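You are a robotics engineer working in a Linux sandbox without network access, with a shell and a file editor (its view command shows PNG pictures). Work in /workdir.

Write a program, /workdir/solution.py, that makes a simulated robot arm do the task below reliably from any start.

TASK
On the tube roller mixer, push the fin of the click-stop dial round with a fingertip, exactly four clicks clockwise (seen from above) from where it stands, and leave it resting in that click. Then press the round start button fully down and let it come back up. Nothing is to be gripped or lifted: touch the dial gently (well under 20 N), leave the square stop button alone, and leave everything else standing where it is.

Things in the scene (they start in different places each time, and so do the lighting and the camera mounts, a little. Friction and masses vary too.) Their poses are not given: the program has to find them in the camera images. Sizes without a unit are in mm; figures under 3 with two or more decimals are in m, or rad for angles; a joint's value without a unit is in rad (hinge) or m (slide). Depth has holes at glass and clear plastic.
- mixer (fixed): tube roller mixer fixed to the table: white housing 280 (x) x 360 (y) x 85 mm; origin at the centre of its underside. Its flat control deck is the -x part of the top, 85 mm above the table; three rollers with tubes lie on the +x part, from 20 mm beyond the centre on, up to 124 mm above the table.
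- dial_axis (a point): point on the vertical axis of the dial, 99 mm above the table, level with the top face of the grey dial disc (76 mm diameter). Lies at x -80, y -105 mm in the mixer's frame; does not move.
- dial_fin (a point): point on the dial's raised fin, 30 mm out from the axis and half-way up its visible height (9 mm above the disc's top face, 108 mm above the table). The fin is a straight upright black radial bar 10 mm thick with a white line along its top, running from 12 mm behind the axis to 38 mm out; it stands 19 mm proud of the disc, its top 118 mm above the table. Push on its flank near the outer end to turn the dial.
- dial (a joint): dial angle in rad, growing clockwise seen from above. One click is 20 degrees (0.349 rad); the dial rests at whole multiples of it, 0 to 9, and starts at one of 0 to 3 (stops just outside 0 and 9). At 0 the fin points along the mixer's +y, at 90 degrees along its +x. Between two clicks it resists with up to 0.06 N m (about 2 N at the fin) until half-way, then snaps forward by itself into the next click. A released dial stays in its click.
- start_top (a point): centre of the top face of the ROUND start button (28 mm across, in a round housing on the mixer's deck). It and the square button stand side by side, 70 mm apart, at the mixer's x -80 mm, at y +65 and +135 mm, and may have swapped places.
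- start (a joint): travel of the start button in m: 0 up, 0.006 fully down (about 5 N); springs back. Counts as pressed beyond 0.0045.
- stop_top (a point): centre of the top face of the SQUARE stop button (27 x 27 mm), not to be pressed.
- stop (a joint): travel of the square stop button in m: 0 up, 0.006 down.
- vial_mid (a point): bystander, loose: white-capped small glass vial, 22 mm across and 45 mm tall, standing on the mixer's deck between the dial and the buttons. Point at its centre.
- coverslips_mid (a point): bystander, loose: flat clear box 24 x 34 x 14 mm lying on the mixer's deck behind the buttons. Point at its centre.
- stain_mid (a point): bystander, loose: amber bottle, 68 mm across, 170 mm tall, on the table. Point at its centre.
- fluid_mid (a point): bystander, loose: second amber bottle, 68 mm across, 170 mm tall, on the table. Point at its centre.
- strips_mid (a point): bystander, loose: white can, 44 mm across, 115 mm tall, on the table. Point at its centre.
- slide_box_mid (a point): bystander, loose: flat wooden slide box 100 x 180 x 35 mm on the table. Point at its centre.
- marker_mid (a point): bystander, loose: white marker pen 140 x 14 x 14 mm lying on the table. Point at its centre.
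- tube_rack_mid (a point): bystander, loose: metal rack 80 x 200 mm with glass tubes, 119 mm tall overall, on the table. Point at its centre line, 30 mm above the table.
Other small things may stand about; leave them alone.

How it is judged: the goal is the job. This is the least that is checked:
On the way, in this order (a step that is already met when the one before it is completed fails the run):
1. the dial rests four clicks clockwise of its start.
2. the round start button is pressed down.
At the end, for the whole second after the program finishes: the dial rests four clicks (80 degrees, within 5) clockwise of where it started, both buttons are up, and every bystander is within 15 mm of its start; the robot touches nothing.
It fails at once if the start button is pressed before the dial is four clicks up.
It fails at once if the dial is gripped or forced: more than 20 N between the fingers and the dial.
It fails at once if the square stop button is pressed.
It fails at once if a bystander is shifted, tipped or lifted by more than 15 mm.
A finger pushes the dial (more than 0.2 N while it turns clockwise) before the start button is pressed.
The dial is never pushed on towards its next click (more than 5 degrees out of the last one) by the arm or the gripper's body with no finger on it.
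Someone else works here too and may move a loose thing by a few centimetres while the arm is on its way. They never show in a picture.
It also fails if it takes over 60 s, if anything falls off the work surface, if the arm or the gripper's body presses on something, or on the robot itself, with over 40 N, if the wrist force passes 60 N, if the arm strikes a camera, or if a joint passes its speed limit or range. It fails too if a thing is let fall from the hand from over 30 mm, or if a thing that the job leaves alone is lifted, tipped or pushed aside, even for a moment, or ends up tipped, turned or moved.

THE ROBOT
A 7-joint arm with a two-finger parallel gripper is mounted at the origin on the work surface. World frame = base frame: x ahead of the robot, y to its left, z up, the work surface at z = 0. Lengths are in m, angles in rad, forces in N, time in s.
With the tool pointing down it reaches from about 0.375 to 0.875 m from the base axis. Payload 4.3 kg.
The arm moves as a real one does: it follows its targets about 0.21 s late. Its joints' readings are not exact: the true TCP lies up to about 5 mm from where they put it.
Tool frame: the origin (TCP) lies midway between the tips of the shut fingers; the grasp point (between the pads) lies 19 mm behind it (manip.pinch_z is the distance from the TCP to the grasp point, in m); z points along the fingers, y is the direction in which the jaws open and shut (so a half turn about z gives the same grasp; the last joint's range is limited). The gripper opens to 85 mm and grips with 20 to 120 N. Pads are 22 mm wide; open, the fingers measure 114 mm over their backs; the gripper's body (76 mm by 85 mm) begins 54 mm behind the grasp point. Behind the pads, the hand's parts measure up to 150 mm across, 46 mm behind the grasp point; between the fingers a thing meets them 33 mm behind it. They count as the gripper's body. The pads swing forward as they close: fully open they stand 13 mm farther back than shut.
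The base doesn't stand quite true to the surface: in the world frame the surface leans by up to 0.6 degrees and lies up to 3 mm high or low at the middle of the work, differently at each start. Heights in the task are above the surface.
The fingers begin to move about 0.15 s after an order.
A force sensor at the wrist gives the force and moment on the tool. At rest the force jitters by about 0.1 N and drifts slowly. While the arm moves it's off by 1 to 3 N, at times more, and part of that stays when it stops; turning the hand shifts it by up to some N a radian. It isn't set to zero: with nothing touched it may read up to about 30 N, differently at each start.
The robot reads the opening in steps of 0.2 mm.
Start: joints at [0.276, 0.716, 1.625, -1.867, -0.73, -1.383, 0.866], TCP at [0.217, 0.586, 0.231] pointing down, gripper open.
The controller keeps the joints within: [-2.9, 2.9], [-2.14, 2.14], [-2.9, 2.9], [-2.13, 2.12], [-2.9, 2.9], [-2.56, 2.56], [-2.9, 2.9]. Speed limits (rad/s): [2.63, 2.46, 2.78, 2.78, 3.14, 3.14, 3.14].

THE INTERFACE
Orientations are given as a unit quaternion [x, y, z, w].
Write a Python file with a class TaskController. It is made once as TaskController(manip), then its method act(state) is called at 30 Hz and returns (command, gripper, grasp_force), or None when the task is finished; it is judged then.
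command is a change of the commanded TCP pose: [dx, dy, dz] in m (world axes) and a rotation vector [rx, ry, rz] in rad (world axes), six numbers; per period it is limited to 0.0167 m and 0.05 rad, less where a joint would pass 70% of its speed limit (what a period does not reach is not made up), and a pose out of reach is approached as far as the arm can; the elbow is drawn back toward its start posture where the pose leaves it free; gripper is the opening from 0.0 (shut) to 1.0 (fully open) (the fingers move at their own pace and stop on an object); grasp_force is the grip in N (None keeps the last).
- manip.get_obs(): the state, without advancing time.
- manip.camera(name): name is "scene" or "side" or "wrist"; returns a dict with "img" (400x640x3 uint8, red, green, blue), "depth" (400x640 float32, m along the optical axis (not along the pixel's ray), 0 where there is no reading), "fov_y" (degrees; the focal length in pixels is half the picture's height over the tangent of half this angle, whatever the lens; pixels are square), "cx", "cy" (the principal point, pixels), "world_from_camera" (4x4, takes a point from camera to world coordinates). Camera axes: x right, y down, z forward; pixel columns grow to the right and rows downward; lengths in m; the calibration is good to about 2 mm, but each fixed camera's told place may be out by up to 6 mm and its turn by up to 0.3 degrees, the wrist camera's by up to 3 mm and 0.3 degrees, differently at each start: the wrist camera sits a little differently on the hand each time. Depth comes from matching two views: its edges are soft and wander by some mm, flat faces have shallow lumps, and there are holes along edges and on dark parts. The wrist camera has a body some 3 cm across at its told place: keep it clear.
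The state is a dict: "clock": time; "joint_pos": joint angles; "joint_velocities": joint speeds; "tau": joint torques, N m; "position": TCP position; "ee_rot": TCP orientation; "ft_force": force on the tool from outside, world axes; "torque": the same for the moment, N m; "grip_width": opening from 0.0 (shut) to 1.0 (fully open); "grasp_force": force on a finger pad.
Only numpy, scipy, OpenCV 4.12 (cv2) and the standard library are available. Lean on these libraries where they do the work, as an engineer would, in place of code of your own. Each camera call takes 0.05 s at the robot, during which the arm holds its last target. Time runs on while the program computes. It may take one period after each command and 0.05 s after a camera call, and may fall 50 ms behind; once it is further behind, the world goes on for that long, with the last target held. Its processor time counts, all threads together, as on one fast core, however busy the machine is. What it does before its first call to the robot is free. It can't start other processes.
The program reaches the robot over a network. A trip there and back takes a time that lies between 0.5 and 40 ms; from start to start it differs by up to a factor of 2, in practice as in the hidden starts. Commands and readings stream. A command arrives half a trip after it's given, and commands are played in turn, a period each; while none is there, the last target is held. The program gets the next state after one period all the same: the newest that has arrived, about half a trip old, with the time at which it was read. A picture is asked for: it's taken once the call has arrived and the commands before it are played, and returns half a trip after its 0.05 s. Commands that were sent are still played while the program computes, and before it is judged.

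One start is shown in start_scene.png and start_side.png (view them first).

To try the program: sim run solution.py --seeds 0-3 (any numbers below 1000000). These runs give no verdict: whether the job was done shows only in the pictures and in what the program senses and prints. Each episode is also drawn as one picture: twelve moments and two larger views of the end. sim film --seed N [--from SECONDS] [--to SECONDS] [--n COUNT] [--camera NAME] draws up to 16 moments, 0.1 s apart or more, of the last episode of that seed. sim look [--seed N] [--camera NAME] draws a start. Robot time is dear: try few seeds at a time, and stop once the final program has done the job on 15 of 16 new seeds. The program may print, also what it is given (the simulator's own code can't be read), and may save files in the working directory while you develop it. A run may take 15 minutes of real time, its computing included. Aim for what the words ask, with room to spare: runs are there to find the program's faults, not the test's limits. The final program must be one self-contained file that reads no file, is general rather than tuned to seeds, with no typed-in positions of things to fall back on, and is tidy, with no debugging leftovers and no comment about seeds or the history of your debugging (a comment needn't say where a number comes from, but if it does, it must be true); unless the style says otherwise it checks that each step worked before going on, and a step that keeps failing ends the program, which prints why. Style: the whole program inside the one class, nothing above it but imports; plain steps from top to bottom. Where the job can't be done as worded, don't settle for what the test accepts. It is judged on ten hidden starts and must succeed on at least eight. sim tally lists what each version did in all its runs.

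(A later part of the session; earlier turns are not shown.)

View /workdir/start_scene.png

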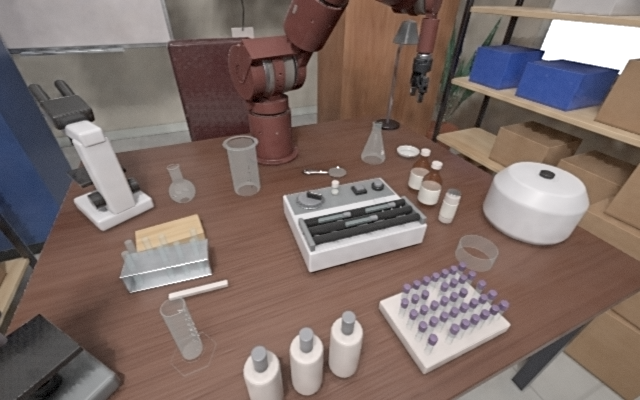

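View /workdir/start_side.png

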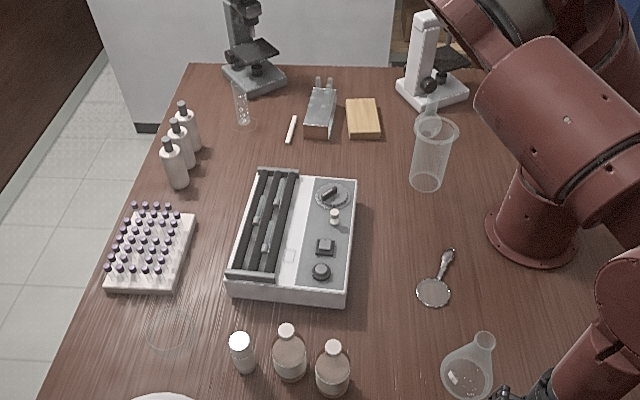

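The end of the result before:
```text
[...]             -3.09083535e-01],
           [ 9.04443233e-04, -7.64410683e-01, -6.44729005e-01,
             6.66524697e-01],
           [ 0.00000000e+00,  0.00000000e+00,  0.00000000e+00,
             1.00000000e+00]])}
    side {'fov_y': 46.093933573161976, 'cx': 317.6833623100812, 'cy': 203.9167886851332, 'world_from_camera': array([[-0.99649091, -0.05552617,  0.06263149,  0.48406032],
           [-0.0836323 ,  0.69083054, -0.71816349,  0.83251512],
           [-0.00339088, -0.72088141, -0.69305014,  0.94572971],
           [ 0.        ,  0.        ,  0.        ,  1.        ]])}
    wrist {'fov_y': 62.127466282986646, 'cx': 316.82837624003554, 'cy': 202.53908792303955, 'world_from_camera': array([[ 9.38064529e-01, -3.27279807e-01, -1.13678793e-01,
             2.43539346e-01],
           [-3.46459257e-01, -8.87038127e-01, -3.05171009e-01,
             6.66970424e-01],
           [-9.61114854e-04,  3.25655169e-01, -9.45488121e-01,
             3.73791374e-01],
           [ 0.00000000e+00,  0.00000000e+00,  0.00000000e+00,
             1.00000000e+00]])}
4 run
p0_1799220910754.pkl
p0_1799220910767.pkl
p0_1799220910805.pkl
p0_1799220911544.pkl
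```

```bash
cd /workdir; cat > v0.py <<'E'
import pickle,glob,cv2,numpy as np
def cloud(c):
    d=c['depth'];h,w=d.shape;f=h/2/np.tan(np.radians(c['fov_y'])/2)
    u,v=np.meshgrid(np.arange(w),np.arange(h))
    P=np.stack([(u-c['cx'])/f*d,(v-c['cy'])/f*d,d],-1)
    T=c['world_from_camera'];return P@T[:3,:3].T+T[:3,3],d>0
if __name__=='__main__':
  rows=[];rows2=[]
  for fn in sorted(glob.glob('data/p0*')):
    d=pickle.load(open(fn,'rb'))
    rows.append(np.hstack([d[n]['img'][...,::-1] for n in('scene','side','wrist')]))
    r=[]
    for n in('scene','side'):
        P,ok=cloud(d[n]);p=P[ok];p=p[np.argsort(p[:,2])]
        H=np.zeros((400,480));i=((1.1-p[:,0])/.003).astype(int);j=((.72-p[:,1])/.003).astype(int)
        k=(i>=0)&(i<400)&(j>=0)&(j<480);H[i[k],j[k]]=p[k,2]+.03
        r.append(cv2.applyColorMap(np.clip(H/.3*255,0,255).astype('u1'),cv2.COLORMAP_TURBO))
    rows2.append(np.hstack(r))
  cv2.imwrite('a.png',np.vstack(rows));cv2.imwrite('b.png',np.vstack([np.hstack(rows2[:2]),np.hstack(rows2[2:])]))
E
python3 v0.py
```

View /workdir/a.png

View /workdir/b.png

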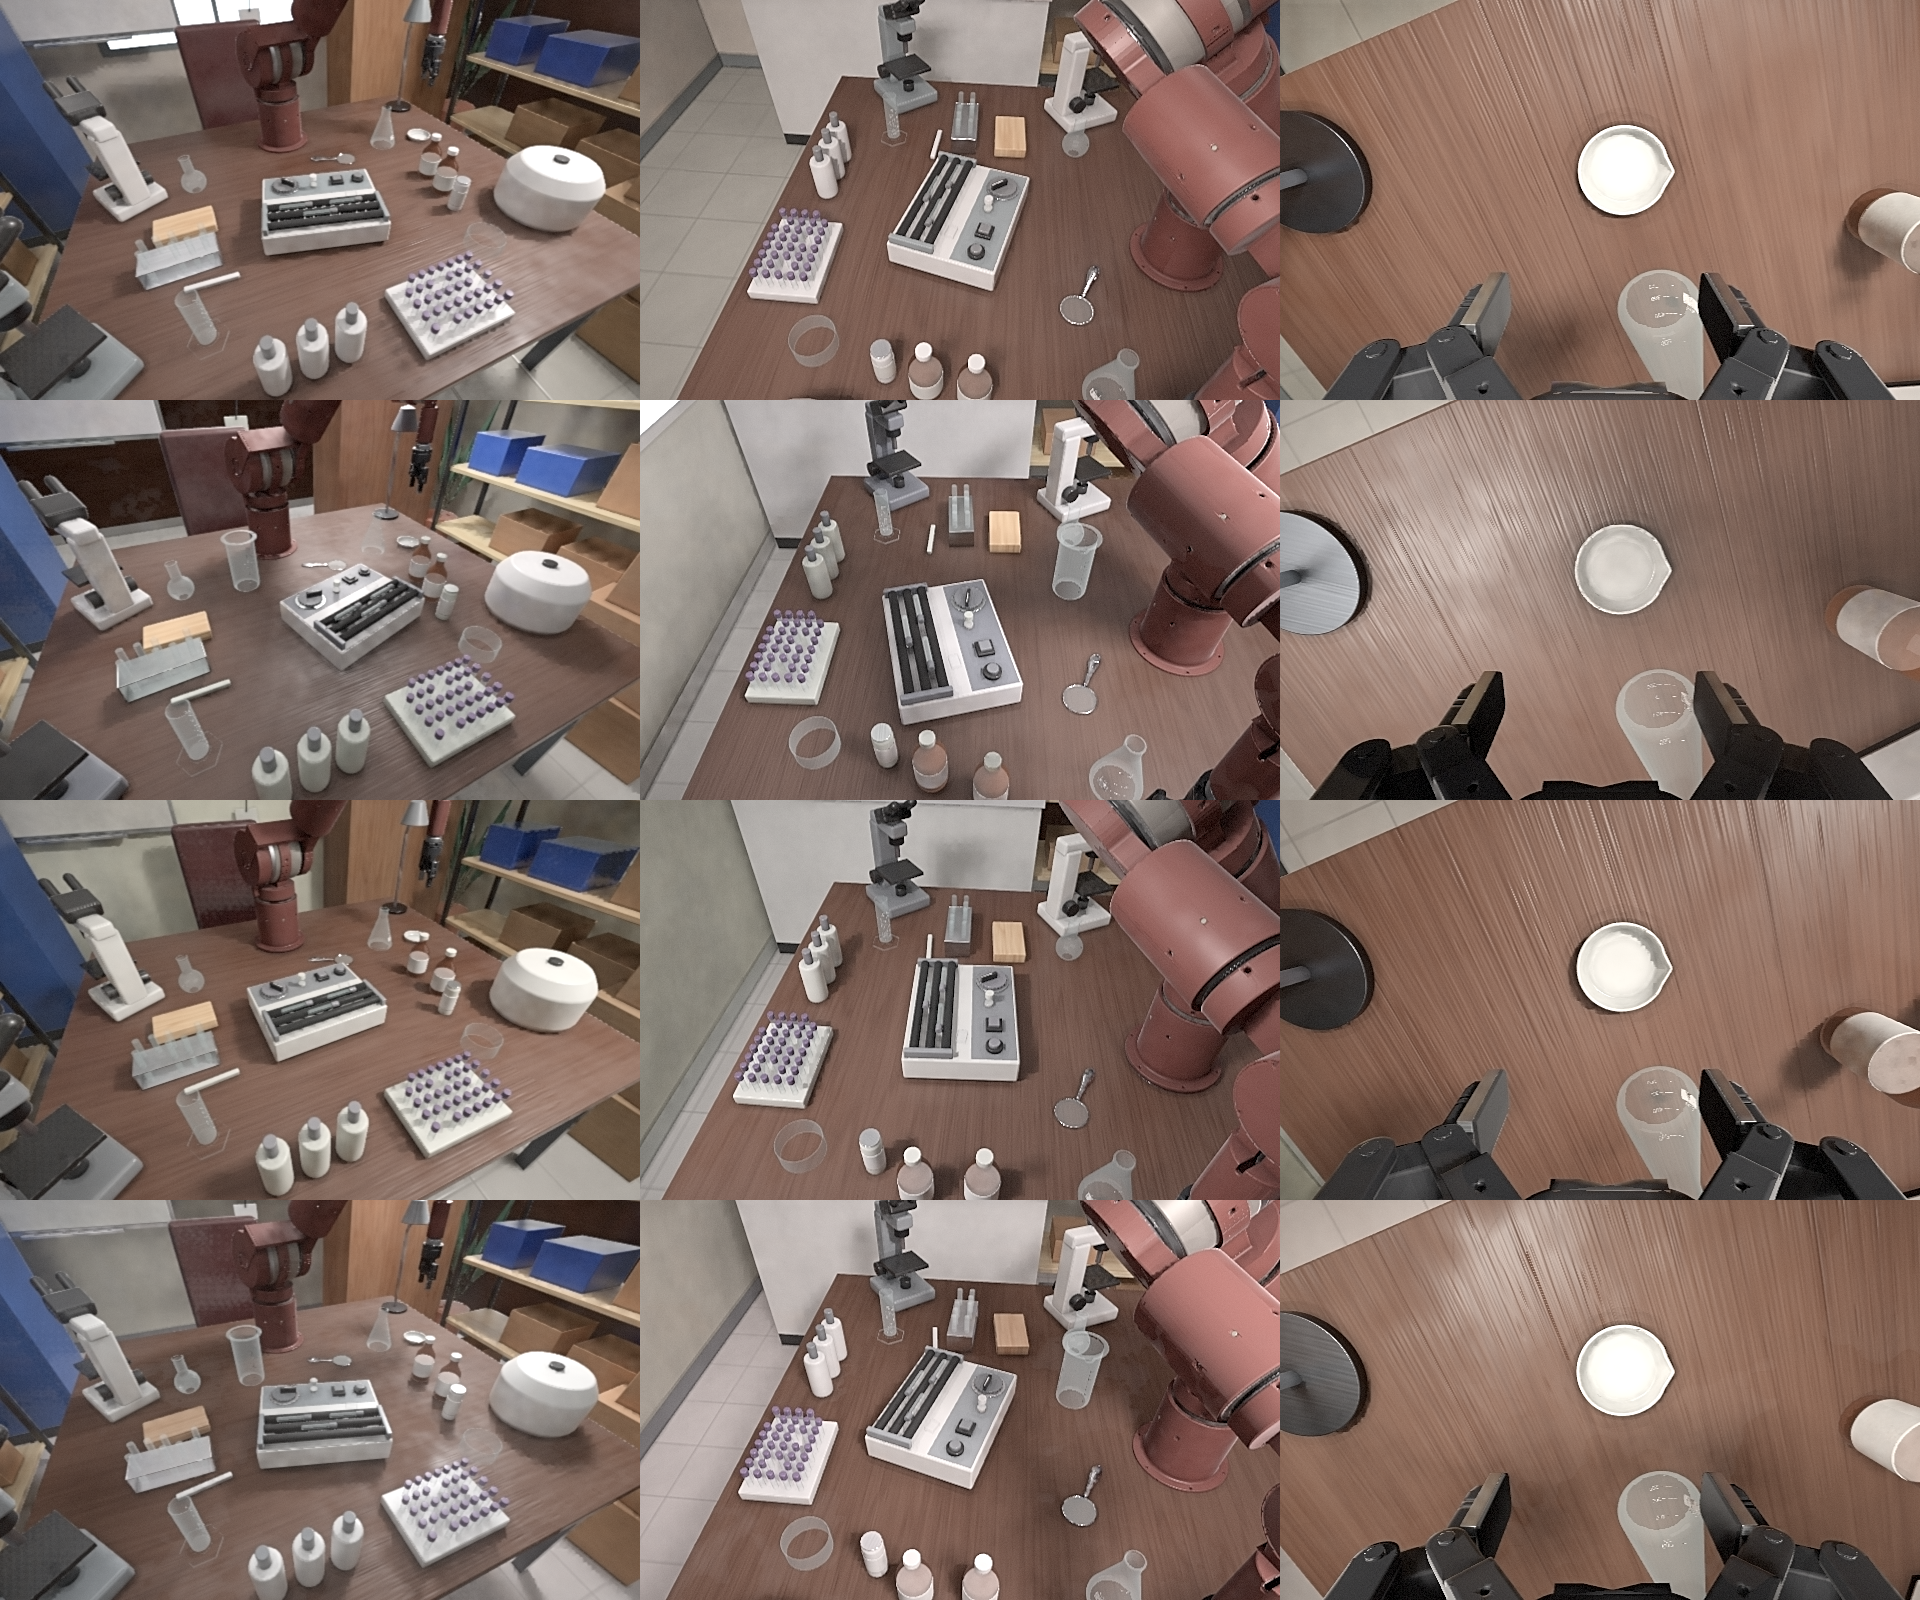

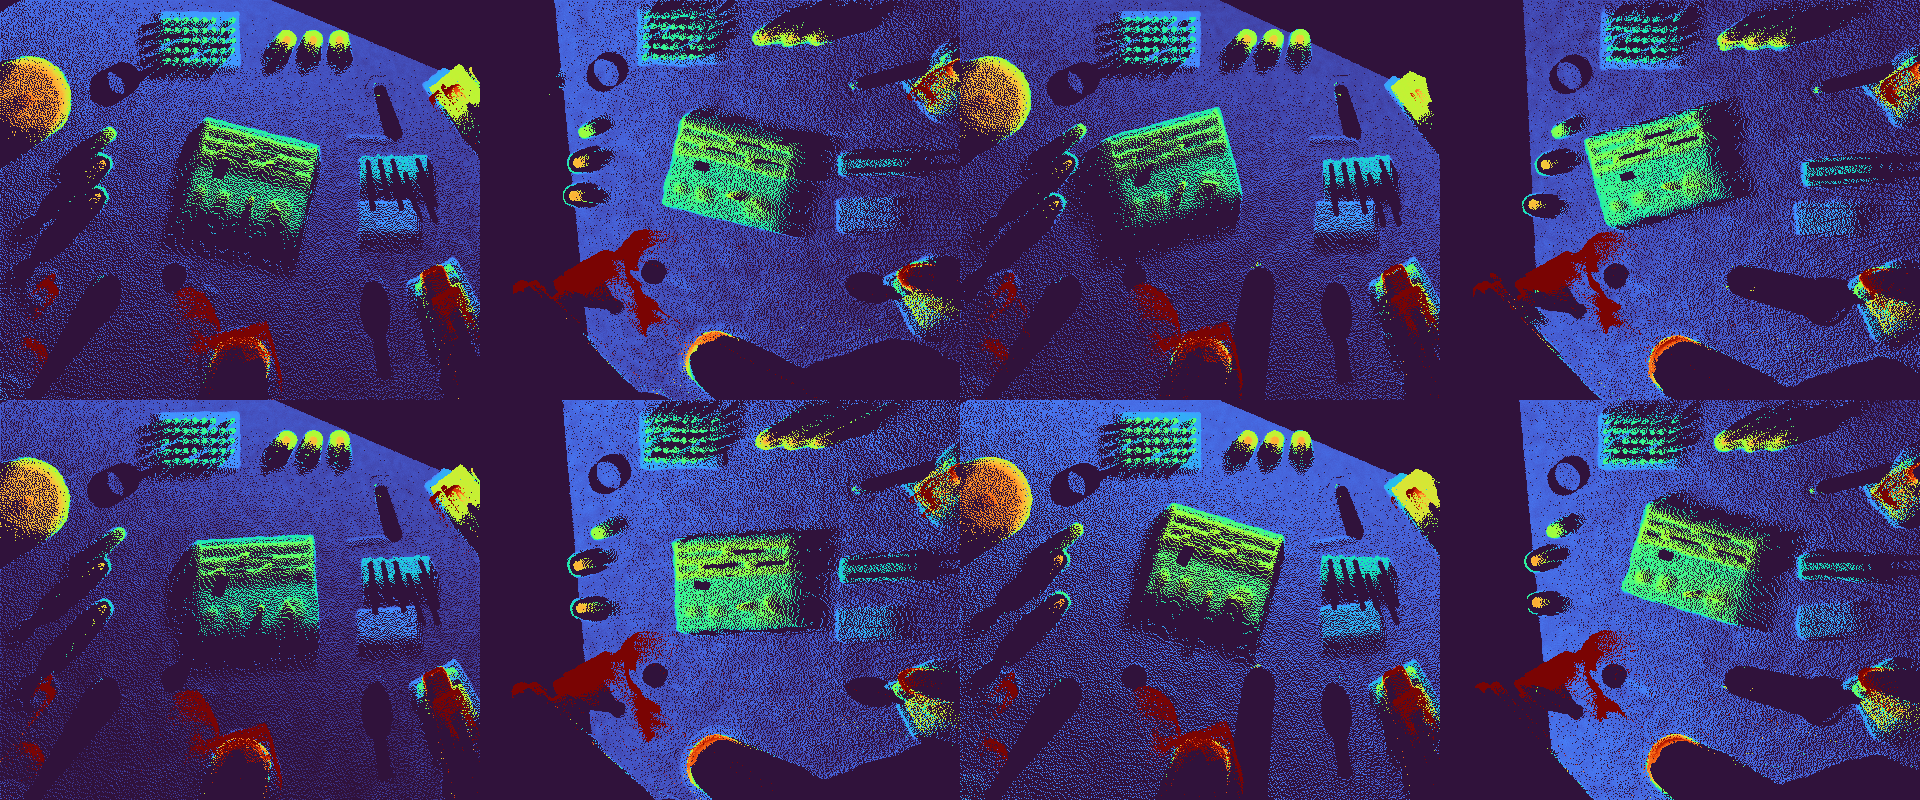

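```bash
cd /workdir; cat > probe1.py <<'E'
import numpy as np, pickle, time, cv2
from scipy.spatial.transform import Rotation as Rot
class TaskController:
    def __init__(s, manip):
        s.m=manip; s.g=s.run(); s.grip=0.0
    def act(s, st):
        s.st=st
        c=next(s.g,None)
        return None if c is None else (c,s.grip,20.)
    def cloud(s,c):
        d=c['depth'];h,w=d.shape;f=h/2/np.tan(np.radians(c['fov_y'])/2)
        u,v=np.meshgrid(np.arange(w),np.arange(h))
        P=np.stack([(u-c['cx'])/f*d,(v-c['cy'])/f*d,d],-1)
        T=c['world_from_camera'];return (P@T[:3,:3].T+T[:3,3])[d>0]
    def R(s,yaw): return Rot.from_euler('xz',[np.pi,yaw])
    def move(s,p,yaw,v=.25):
        p0,R0=s.p.copy(),s.Rc; rv=(s.R(yaw)*R0.inv()).as_rotvec()
        n=int(30*1.57*max(np.linalg.norm(p-p0)/v,np.linalg.norm(rv)/1.,.2))
        a=(1-np.cos(np.linspace(0,np.pi,n+1)))/2
        for da in np.diff(a): yield np.r_[(p-p0)*da,rv*da]
        s.p=np.array(p);s.Rc=s.R(yaw)
        for i in range(20):
            yield np.zeros(6)
            if i in(5,10,19): print('  err',i,np.round((s.st['position']-p)*1e3,2),np.round(np.degrees((Rot.from_quat(s.st['ee_rot'])*s.Rc.inv()).as_rotvec()),2))
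        print(round(s.st['clock'],2),s.st['joint_pos'].round(2),s.st['ft_force'].round(1))
    def run(s):
        s.p=s.st['position'].copy();s.Rc=Rot.from_quat(s.st['ee_rot'])
        P=np.vstack([s.cloud(s.m.camera(n)) for n in('scene','side')])
        P=P[(P[:,2]>.065)&(P[:,2]<.135)&(P[:,0]>0.2)&(P[:,0]<1.1)&(abs(P[:,1])<.6)]
        M=np.zeros((240,240),'u1');M[((P[:,1]+.6)/.005).astype(int),(P[:,0]/.005).astype(int)]=1
        M=cv2.morphologyEx(M,cv2.MORPH_CLOSE,np.ones((3,3)));M=cv2.morphologyEx(M,cv2.MORPH_OPEN,np.ones((5,5)))
        c=max(cv2.findContours(M,0,1)[0],key=cv2.contourArea);(x,y),(w,h),a=cv2.minAreaRect(c)
        if w>h:w,h,a=h,w,a-90
        a=(a+90)%180-90
        o=np.array([x*.005+.0025,y*.005-.5975,0]);yaw=np.radians(a);print(o,w*5,h*5,a)
        W=lambda x,y,z:o+Rot.from_euler('z',yaw).apply([x,y,z])
        yield from s.move(s.p+[0,0,.08],np.radians(70))
        out=[]
        for p,y in [(W(-.11,0,.30),0),(W(-.10,.1,.19),0),(W(-.10,-.105,.19),0),(W(-.08,-.105,.15),0),(W(-.08,-.105,.15),-1.3),(W(-.08,-.105,.15),1.0)]:
            yield from s.move(p,yaw+y)
            out.append((s.m.camera('wrist'),s.st))
        out.append((s.m.camera('side'),s.st));out.append((s.m.camera('scene'),s.st))
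        pickle.dump((o,yaw,out),open('data/p1_%d.pkl'%round(a),'wb'))
E
sim run probe1.py --seeds 0-1; ls data pics
cat > v1.py <<'E'
import pickle,glob,cv2,numpy as np
from v0 import cloud
for k,fn in enumerate(sorted(glob.glob('data/p1*'))):
    o,yaw,out=pickle.load(open(fn,'rb'))
    ims=[c['img'][...,::-1] for c,_ in out[:6]]
    hs=[]
    for c,_ in out[:6]:
        P,ok=cloud(c);h=cv2.applyColorMap(np.clip((P[...,2]-.075)/.06*255,0,255).astype('u1'),cv2.COLORMAP_TURBO);h[~ok]=0;hs.append(h)
    cv2.imwrite('c%d.png'%k,np.vstack([np.hstack(ims[:3]),np.hstack(hs[:3]),np.hstack(ims[3:]),np.hstack(hs[3:])]))
E
python3 v1.py
```

View /workdir/c0.png

View /workdir/c1.png

```text
seed 0: ran (19.32 s)
  peaks (forces smoothed over 0.04 s; joint_speed as a share of its limit): {'wrist_N': 1.29, 'joint_speed': 0.61}
  printed:
    [ 0.6071698  -0.04240574  0.        ] 304.2535972595215 390.1039505004883 -15.945396423339844
      err 5 [ 0.45  2.73 -0.54] [ 0.43 -0.28 -0.17]
      err 10 [ 0.35  0.04 -0.34] [ 0.04 -0.19 -0.01]
      err 19 [-0.   -0.05 -0.1 ] [-0.01 -0.04  0.02]
    1.27 [ 0.24  0.63  1.7  -1.75 -0.63 -1.5   0.8 ] [  3.5   6.7 -11.2]
      err 5 [-0.48  0.95  0.31] [-0.04 -0.02  0.11]
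      err 10 [-0.3   0.93  0.41] [ 0.03 -0.03  0.11]
      err 19 [-0.01  0.57  0.42] [-0.01 -0.04  0.05]
    6.08 [-1.91 -0.1   2.33 -2.01  0.08 -1.07  0.66] [  9.8  -1.5 -11.3]
      err 5 [-0.78 -3.54  1.69] [-0.33  0.07 -0.09]
      err 10 [-0.   -1.48  1.23] [-0.09 -0.06 -0.09]
      err 19 [0.06 0.43 0.76] [ 0.03 -0.06  0.09]
    7.74 [-2.05 -0.46  2.52 -1.96  0.36 -0.83  0.56] [ 10.   -1.5 -11.3]
      err 5 [0.83 1.72 0.94] [ 0.03 -0.12 -0.17]
      err 10 [0.83 1.47 0.94] [ 0.03 -0.13  0.11]
      err 19 [0.61 1.11 0.7 ] [-0.02 -0.09  0.16]
    9.73 [-2.32 -0.35  2.49 -2.12  0.31 -0.76  0.25] [ 10.   -1.7 -11.2]
      err 5 [-7.1  -2.28  2.22] [-0.39  0.57 -0.19]
      err 10 [-3.24 -2.99 -0.19] [-0.34  0.32 -0.2 ]
      err 19 [0.08 0.13 1.41] [ 0.03 -0.14 -0.02]
    10.77 [-2.44 -0.47  2.59 -2.08  0.38 -0.69  0.17] [  9.5  -1.8 -10.9]
      err 5 [ 0.5  -0.33  0.25] [-0.11 -0.05  0.46]
      err 10 [0.23 0.26 0.37] [-0.03 -0.02  0.12]
      err 19 [0.13 0.24 0.49] [-0.02 -0.01  0.01]
    13.53 [-2.29 -0.68  2.22 -2.04  0.77 -0.81  1.05] [  3.2  -8.7 -11.2]
      err 5 [1.08 0.7  0.98] [ 0.05 -0.14 -0.25]
      err 10 [1.05 0.62 0.96] [ 0.05 -0.13 -0.04]
      err 19 [-0.08  0.26  0.55] [ 0.03 -0.04  0.  ]
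    17.85 [-2.6  -0.41  2.84 -2.07  0.19 -0.68 -0.61] [  6.8   5.3 -11.5]
seed 1: ran (18.91 s)
  peaks (forces smoothed over 0.04 s; joint_speed as a share of its limit): {'wrist_N': 1.26, 'joint_speed': 0.55}
  printed:
    [0.59410454 0.0782235  0.        ] 291.9994926452637 405.21289825439453 15.52410888671875
      err 5 [ 0.45  2.63 -0.21] [ 0.43 -0.29 -0.16]
      err 10 [ 0.25  0.02 -0.21] [ 0.04 -0.2   0.01]
      err 19 [-0.08  0.03 -0.  ] [ 0.   -0.03  0.03]
    1.27 [ 0.24  0.63  1.7  -1.75 -0.63 -1.5   0.8 ] [ 1.1 -6.1 -2.6]
      err 5 [-0.7  0.6 -0. ] [-0.2  -0.    0.05]
      err 10 [-0.68  0.59 -0.02] [-0.07  0.01  0.12]
      err 19 [0.07 0.45 0.46] [ 0.02 -0.05  0.03]
    5.71 [-1.59 -0.    2.15 -2.06  0.   -1.08  0.29] [-3.9 -7.  -2.9]
      err 5 [ 2.94 -1.34  3.3 ] [-0.15 -0.24 -0.04]
      err 10 [ 1.29 -0.59  1.68] [ 0.02 -0.15 -0.09]
      err 19 [0.41 0.57 0.97] [ 0.1  -0.09 -0.  ]
    7.36 [-1.71 -0.4   2.36 -2.12  0.4  -0.77  0.12] [-3.9 -7.3 -2.6]
      err 5 [-2.45 -0.15 -0.75] [ 0.04 -0.01 -0.5 ]
      err 10 [-0.59  0.77  0.12] [ 0.05 -0.08 -0.09]
      err 19 [-0.09  1.14  0.32] [ 0.01 -0.05  0.08]
    9.35 [-2.23 -0.44  2.47 -2.01  0.38 -0.81 -0.25] [-3.7 -7.2 -2.8]
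      err 5 [-3.79 -0.65  2.08] [-0.31  0.48  0.22]
      err 10 [-1.8  -1.45 -0.34] [-0.27  0.27  0.03]
      err 19 [-0.15 -0.06  1.21] [ 0.03 -0.09 -0.02]
    10.37 [-2.32 -0.55  2.55 -1.98  0.44 -0.75 -0.29] [-3.6 -7.2 -2.9]
      err 5 [ 1.08 -1.08  0.14] [-0.17 -0.16  0.21]
      err 10 [0.59 0.38 0.34] [-0.07 -0.05 -0.1 ]
      err 19 [1.47 3.22 1.02] [ 0.07 -0.09  0.25]
    13.12 [-2.19 -0.71  2.25 -1.94  0.74 -0.85  0.68] [-7.2 -1.8 -2.6]
      err 5 [-1.69 -0.66 -0.18] [-0.01  0.07 -0.27]
      err 10 [-0.6  -0.12  0.25] [ 0.03 -0.03 -0.06]
      err 19 [0.4  0.35 0.65] [ 0.07 -0.11  0.01]
    17.44 [-2.5  -0.46  2.86 -1.98  0.19 -0.72 -1.03] [ 1.2 -6.  -2.8]
seed 0 drawn, picture: /workdir/pics/film_6_0.png
seed 1 drawn, picture: /workdir/pics/film_6_1.png
2 run
data:
p0_1799220910754.pkl
p0_1799220910767.pkl
p0_1799220910805.pkl
p0_1799220911544.pkl
p1_-16.pkl
p1_16.pkl

pics:
film_6_0.png
film_6_1.png
look_1.png
look_2.png
look_3.png
look_4.png
```

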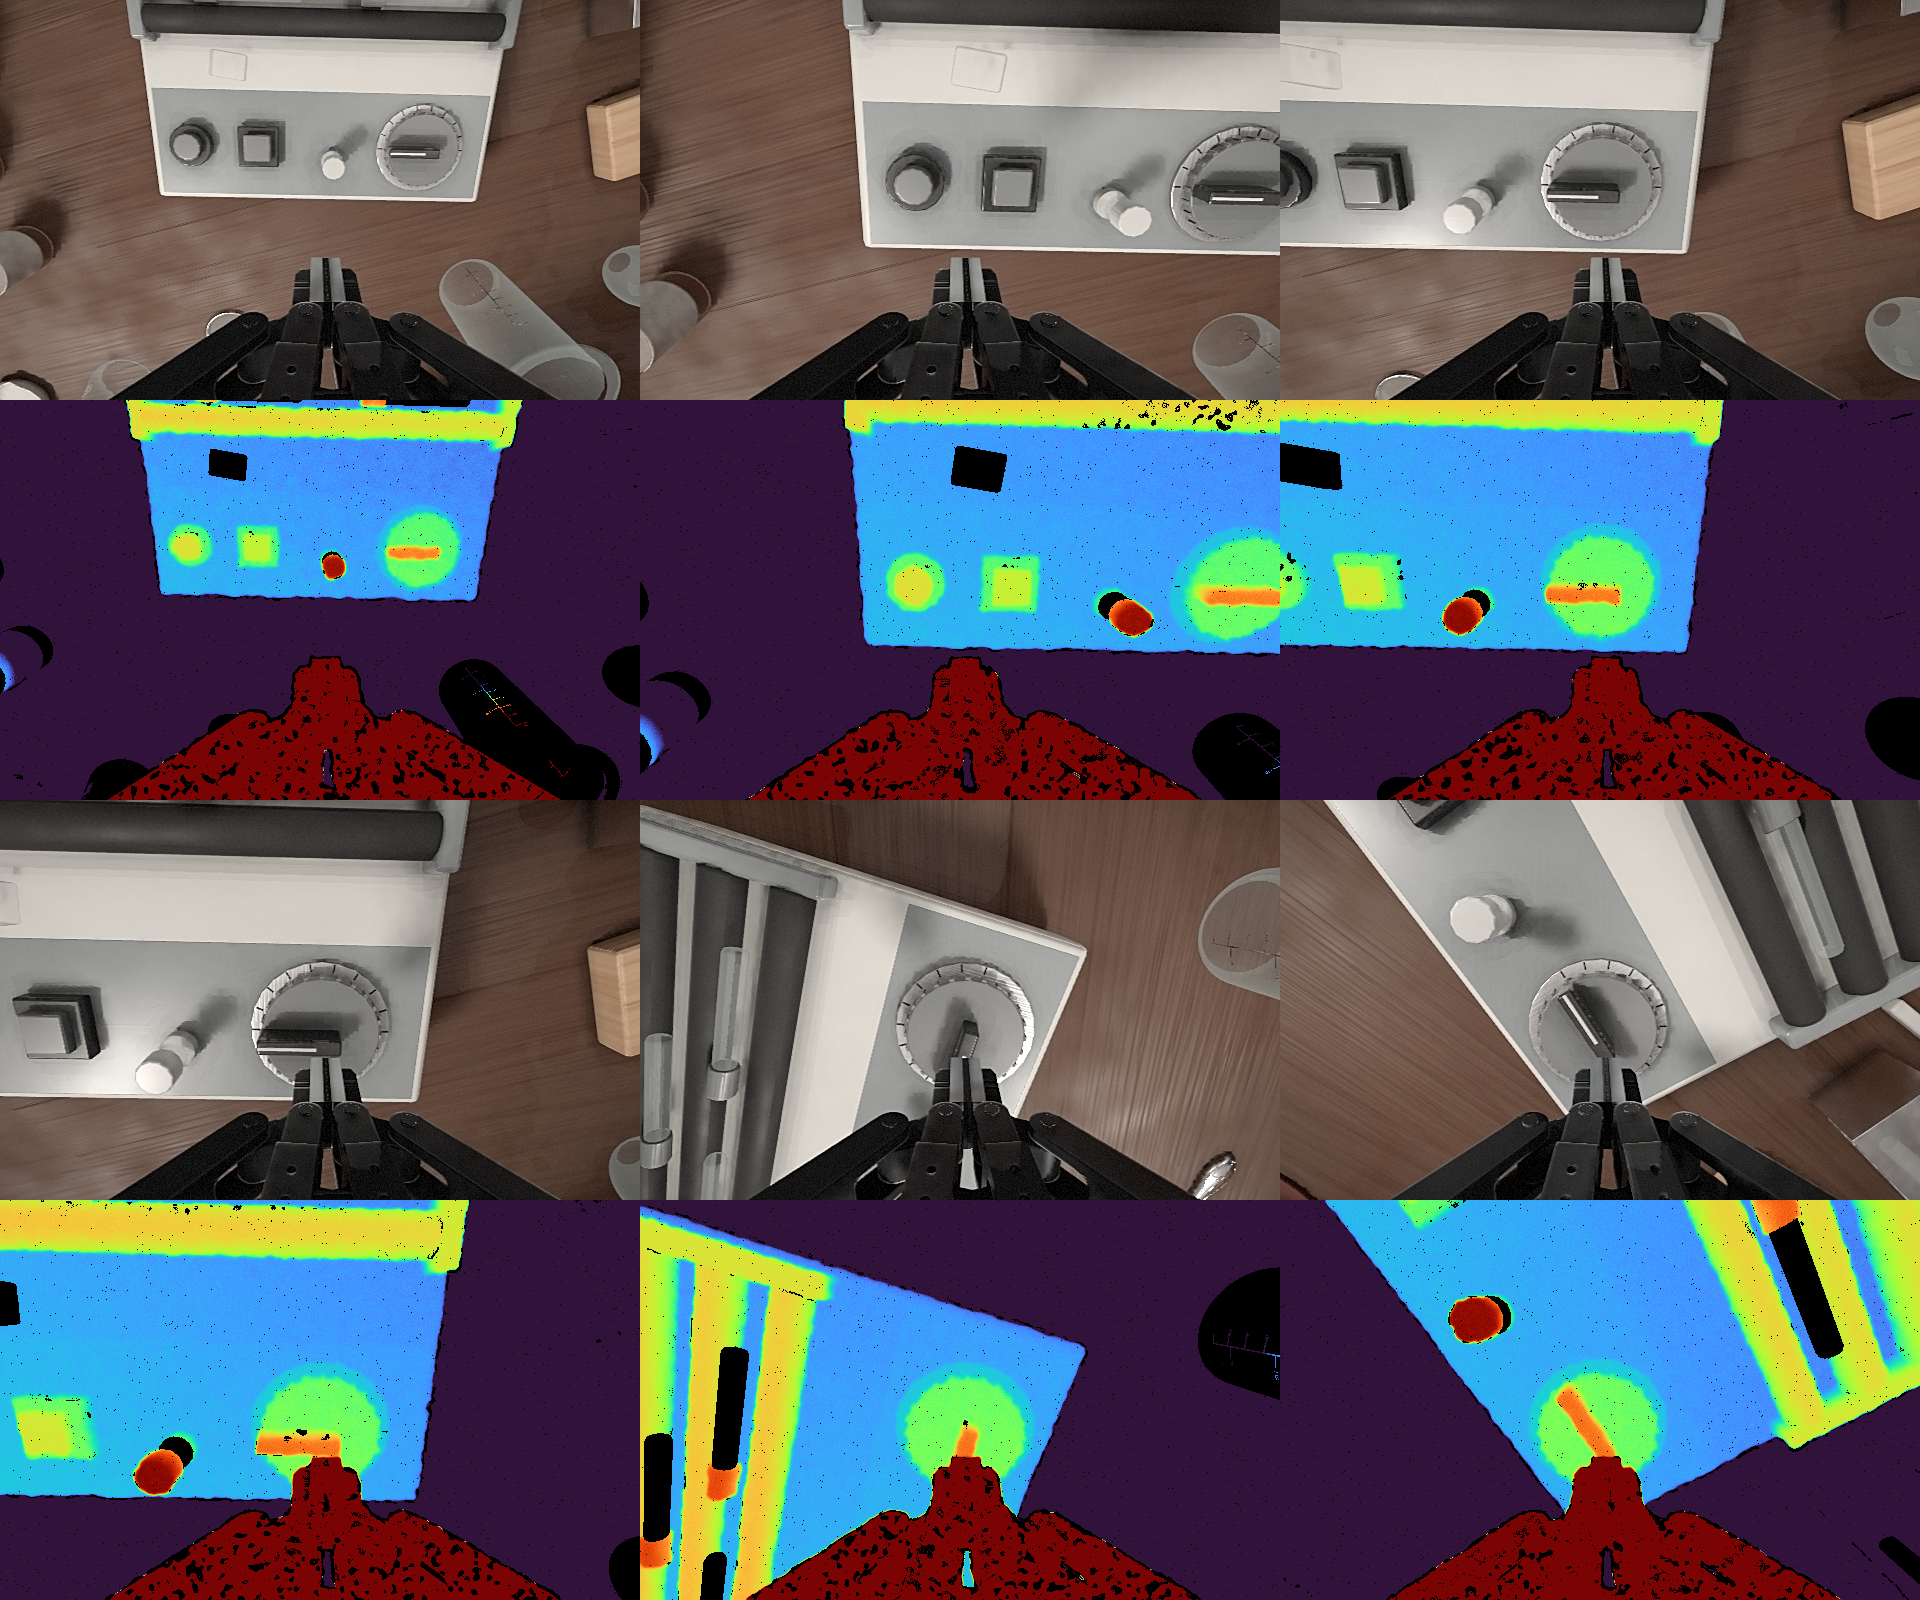

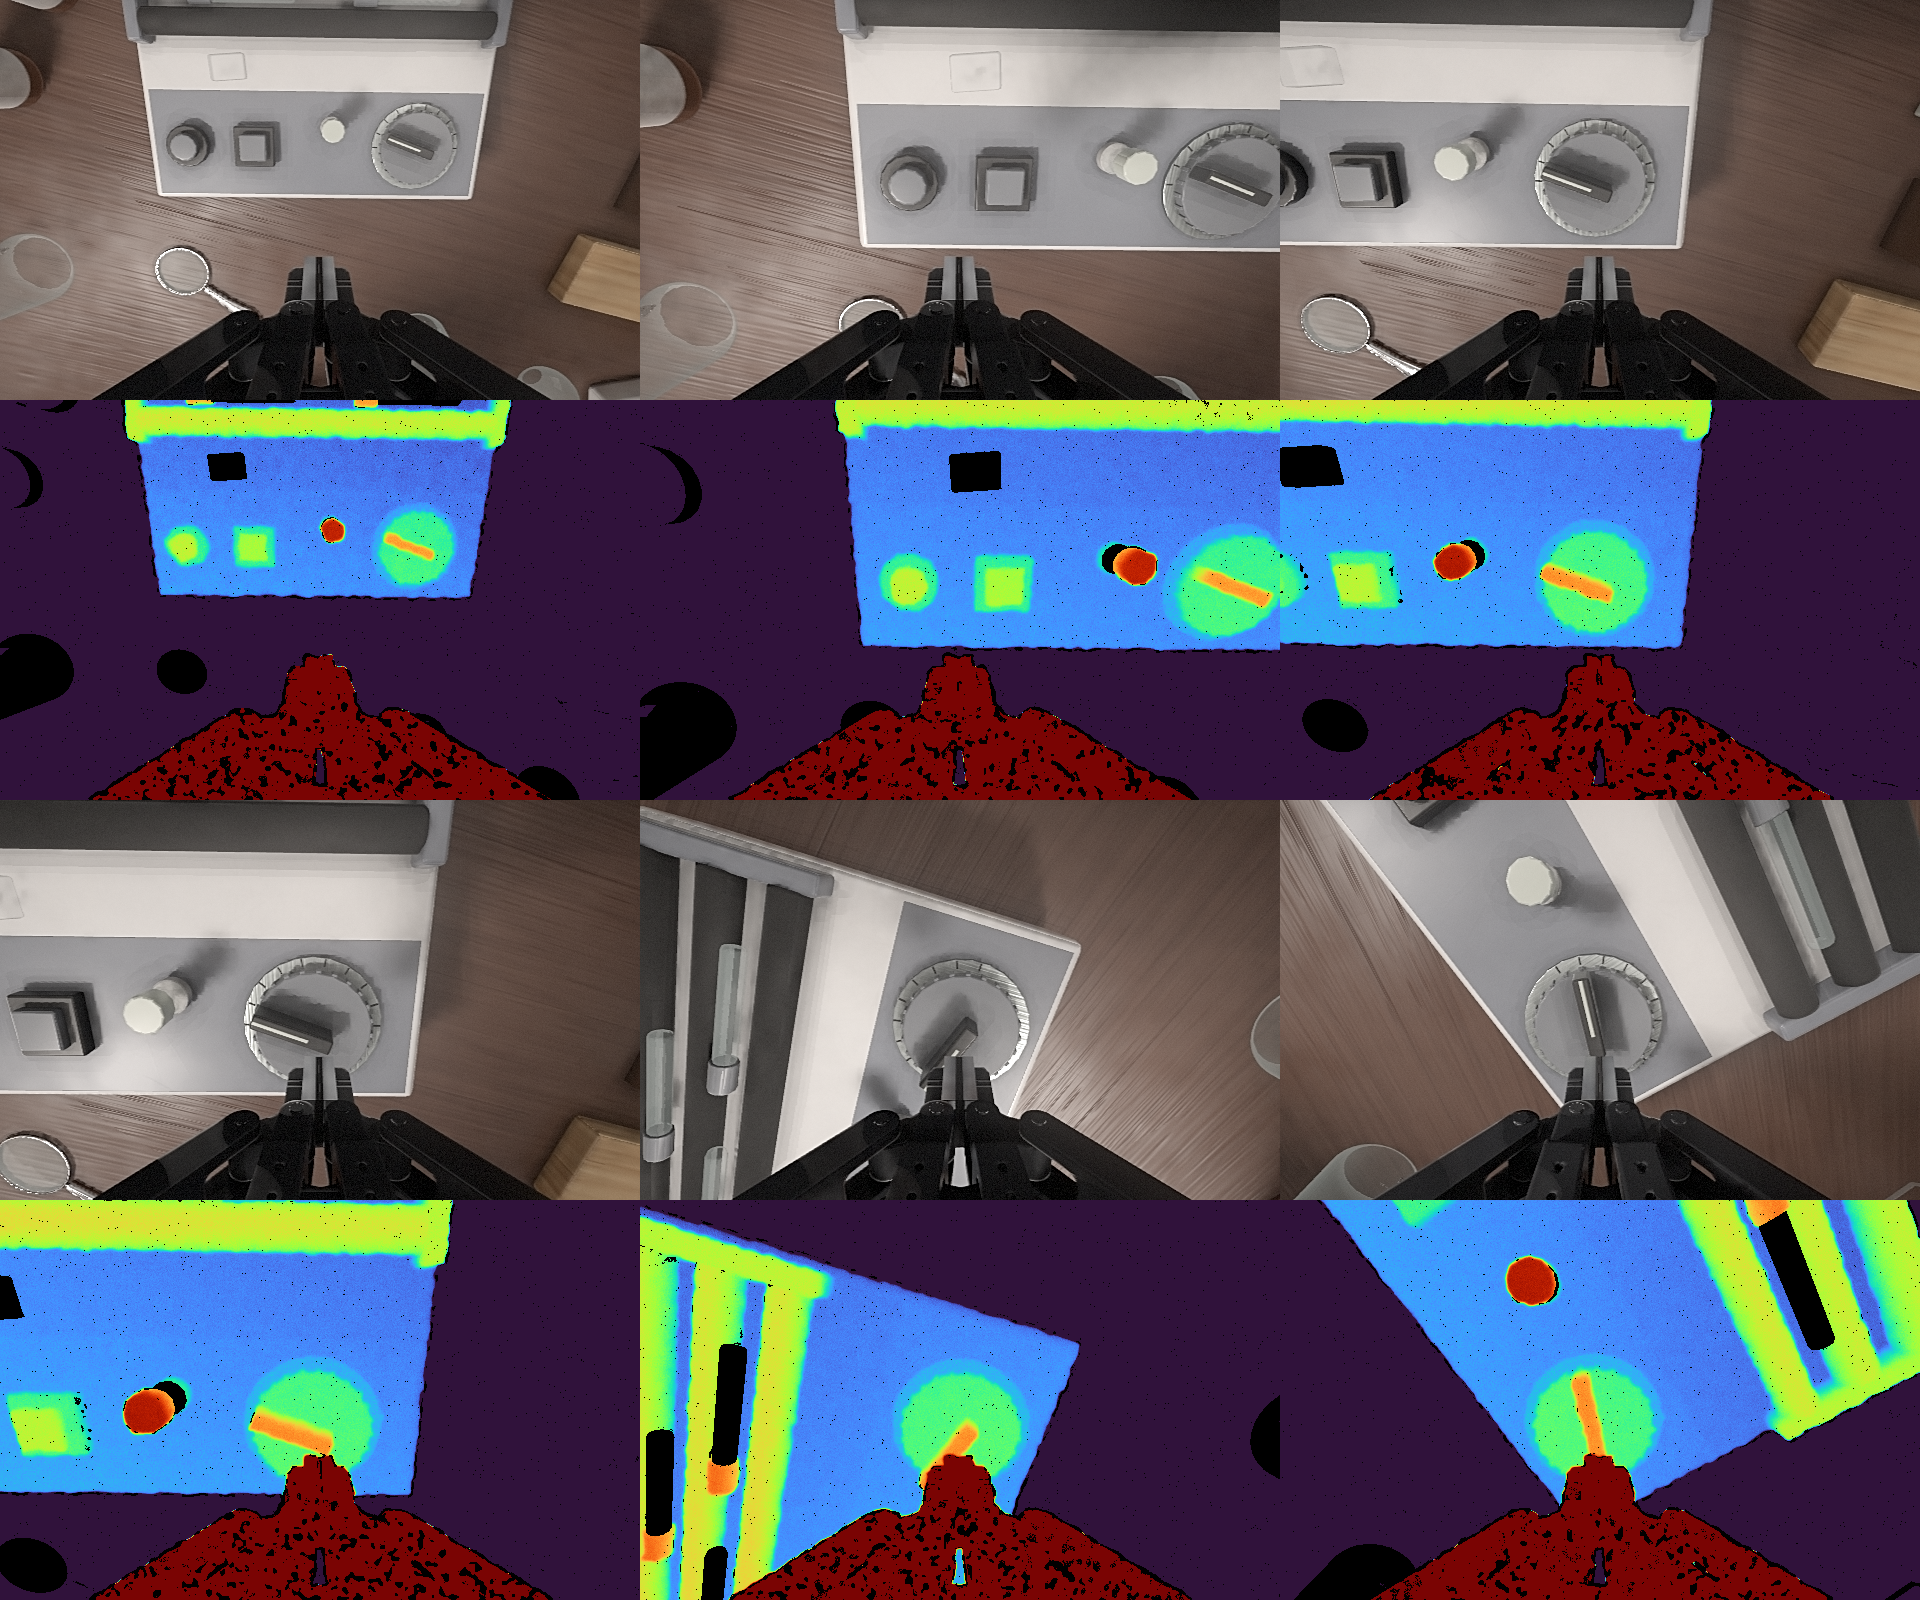

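View /workdir/pics/film_6_0.png

```bash
cd /workdir; cat > v2.py <<'E'
import pickle,glob,cv2,numpy as np
from v0 import cloud
from scipy.spatial.transform import Rotation as Rot
np.set_printoptions(precision=1,suppress=True,linewidth=200)
ims=[]
for k,fn in enumerate(sorted(glob.glob('data/p1*'))):
    o,yaw,out=pickle.load(open(fn,'rb'))
    c,st=out[0];R=Rot.from_quat(st['ee_rot']).as_matrix()
    T=c['world_from_camera'];print('cam in tool',R.T@(T[:3,3]-st['position'])*1e3);print((R.T@T[:3,:3]*100))
    for c,st in out[:3]:
        P,ok=cloud(c);R=Rot.from_quat(st['ee_rot']).as_matrix();Q=(P[ok]-st['position'])@R*1e3
        Q=Q[(Q[:,2]<8)&(abs(Q[:,1])<30)]
        print('tip z',np.percentile(Q[:,2],[99,99.9]))
        for z in range(-40,4,4):
            q=Q[(Q[:,2]>z)&(Q[:,2]<=z+4)]
            if len(q):print('  ',z,len(q),'x',np.percentile(q[:,0],[5,50,95]),'y',np.percentile(q[:,1],[1,50,99]))
        break
    ims.append(cv2.resize(c['img'][240:330,270:380,::-1],None,fx=7,fy=7,interpolation=cv2.INTER_CUBIC))
    c,st=out[1];P,ok=cloud(c);Q=(P[ok]-o)@Rot.from_euler('z',yaw).as_matrix()*1e3
    D=Q[(abs(Q[:,2]-86)<5)];A=np.c_[D[:,:2],np.ones(len(D))];w=np.linalg.lstsq(A,D[:,2],rcond=None)[0];print(w*[1e3,1e3,1])
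    Q[:,2]-=Q[:,:2]@w[:2]+w[2]
    for y0 in (65,135):
        q=Q[(abs(Q[:,0]+80)<45)&(abs(Q[:,1]-y0)<35)&(Q[:,2]>17)];cc=q[:,:2].mean(0);print(cc)
        r=np.linalg.norm(Q[:,:2]-cc,axis=1);print(np.array([np.median(Q[(r>a)&(r<a+2),2]) for a in range(0,32,2)]))
cv2.imwrite('a.png',np.hstack(ims))
E
python3 v2.py
```

View /workdir/a.png

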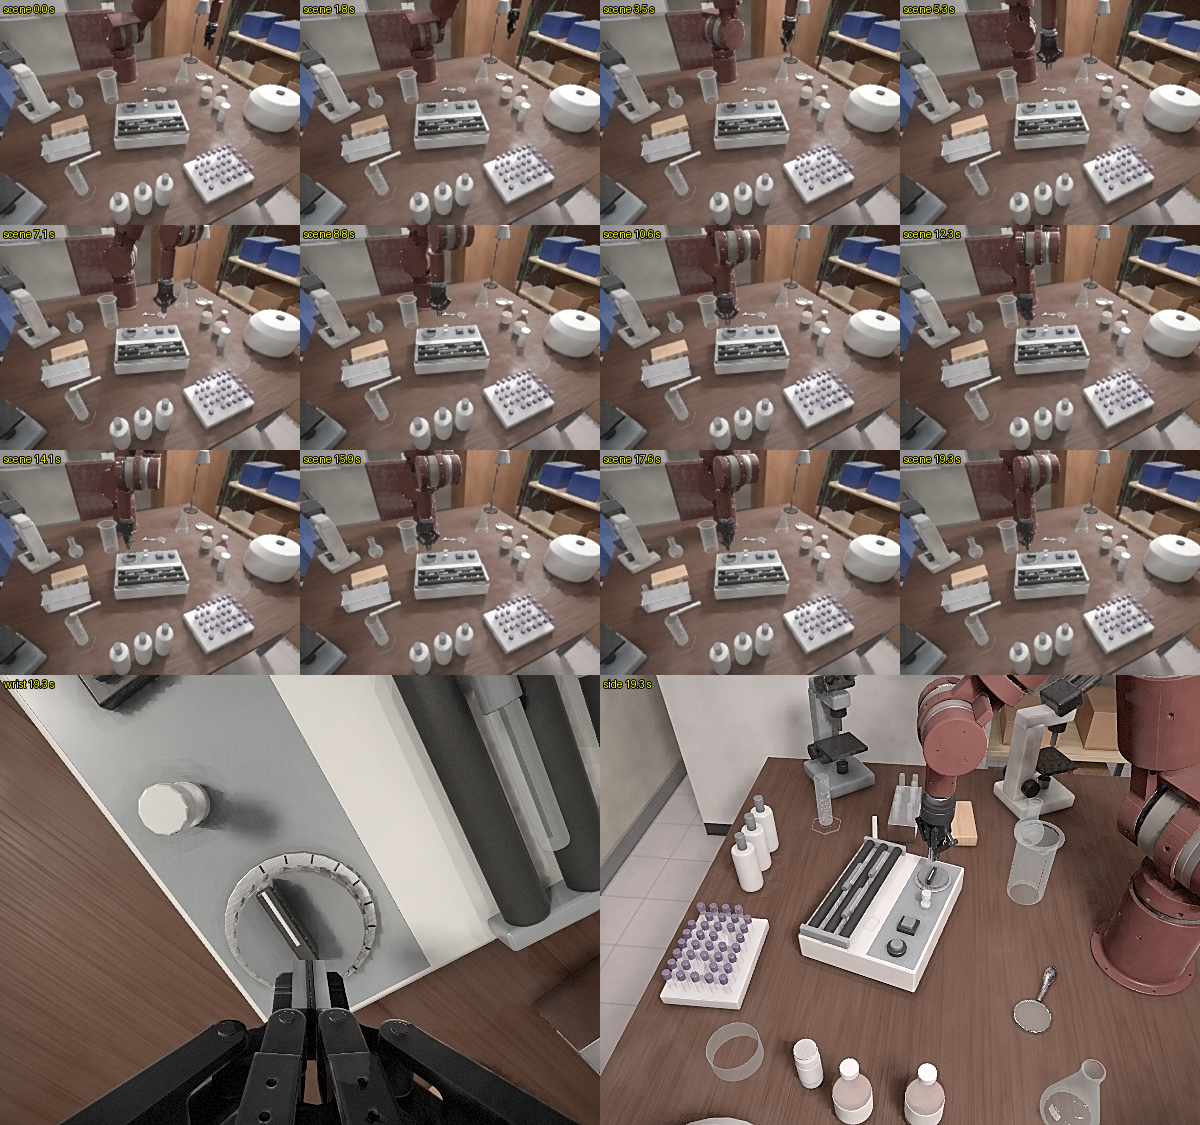

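```text
cam in tool [  85.2   -2.7 -142.9]
[[ -0.  -94.6 -32.5]
 [100.    0.   -0.1]
 [  0.1 -32.5  94.6]]
tip z [-9.   3.4]
   -40 618 x [-9.7  7.9 11.2] y [-18.9   1.2  22.2]
   -36 301 x [ 0.4 10.5 11.4] y [-20.2   1.5  15.7]
   -32 356 x [-0.1 10.4 11.5] y [-19.4   1.9  18.4]
   -28 335 x [-0.8  9.6 11.5] y [-11.8   2.9  25.1]
   -24 328 x [ 3.9  9.  11.4] y [-12.9   1.1  17.3]
   -20 293 x [ 5.5  9.2 11.2] y [-12.3  -0.3  14.7]
   -16 244 x [ 2.5  8.4 11.2] y [-12.5  -0.1  17.5]
   -12 170 x [-10.6  10.2  11.1] y [-12.5   0.   14.3]
   -8 64 x [-36.6   6.5  10.4] y [-12.8   1.7  18.2]
   -4 34 x [-57.4   4.2   8.5] y [-14.8  -2.   19.3]
   0 22 x [-44.7   1.5   6.9] y [-10.1   7.9  15.6]
[-11.5   5.4  87.1]
[-89.7  76.6]
[157.8 157.1 159.  159.5 162.7 163.5 169.3 166.4 163.1 163.9 149.6 134.2 137.9 141.8 138.4 130.1]
[-89.8 122.9]
[156.6 157.  157.6 159.1 160.1 165.4 166.5 163.5 161.7 162.5 149.2 129.9 124.5 141.  143.6 139.9]
cam in tool [  85.2   -2.7 -142.9]
[[  0.  -94.6 -32.5]
 [100.    0.   -0.1]
 [  0.1 -32.5  94.6]]
tip z [-8.7  3.6]
   -40 578 x [-7.7  9.1 11.8] y [-22.6  -2.   24.5]
   -36 285 x [-1.1 11.  11.7] y [-16.3  -2.   23. ]
   -32 384 x [ 4.8 10.1 11.6] y [-14.9  -2.3  11.5]
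   -28 356 x [ 5.3  9.5 11.6] y [-15.   -1.9  14. ]
   -24 353 x [ 0.8 10.6 12.2] y [-18.5  -2.3  13.5]
   -20 284 x [ 5.1 10.4 12.1] y [-15.3  -2.3  15.5]
   -16 231 x [ 6.2  8.6 11.8] y [-15.9  -2.3  10.5]
   -12 162 x [-1.1 11.  11.7] y [-15.4  -2.   14. ]
   -8 71 x [-30.7   8.1  11.3] y [-21.1  -0.4  27.6]
   -4 36 x [-29.5   3.8   9.6] y [-20.6   0.6  22.2]
   0 24 x [-8.9  6.1  7.4] y [-18.5  -6.9  13.3]
[-22.2   3.8  84. ]
[-88.8  77.8]
[162.8 159.8 161.1 162.1 163.1 173.3 172.3 170.  166.7 165.7 161.1 134.1 127.7 128.8 141.7 141.9]
[-89.2 124.8]
[160.4 159.3 161.  161.4 162.9 166.6 168.7 169.6 164.4 164.6 151.1 137.8 141.7 150.3 150.1 148.5]
```

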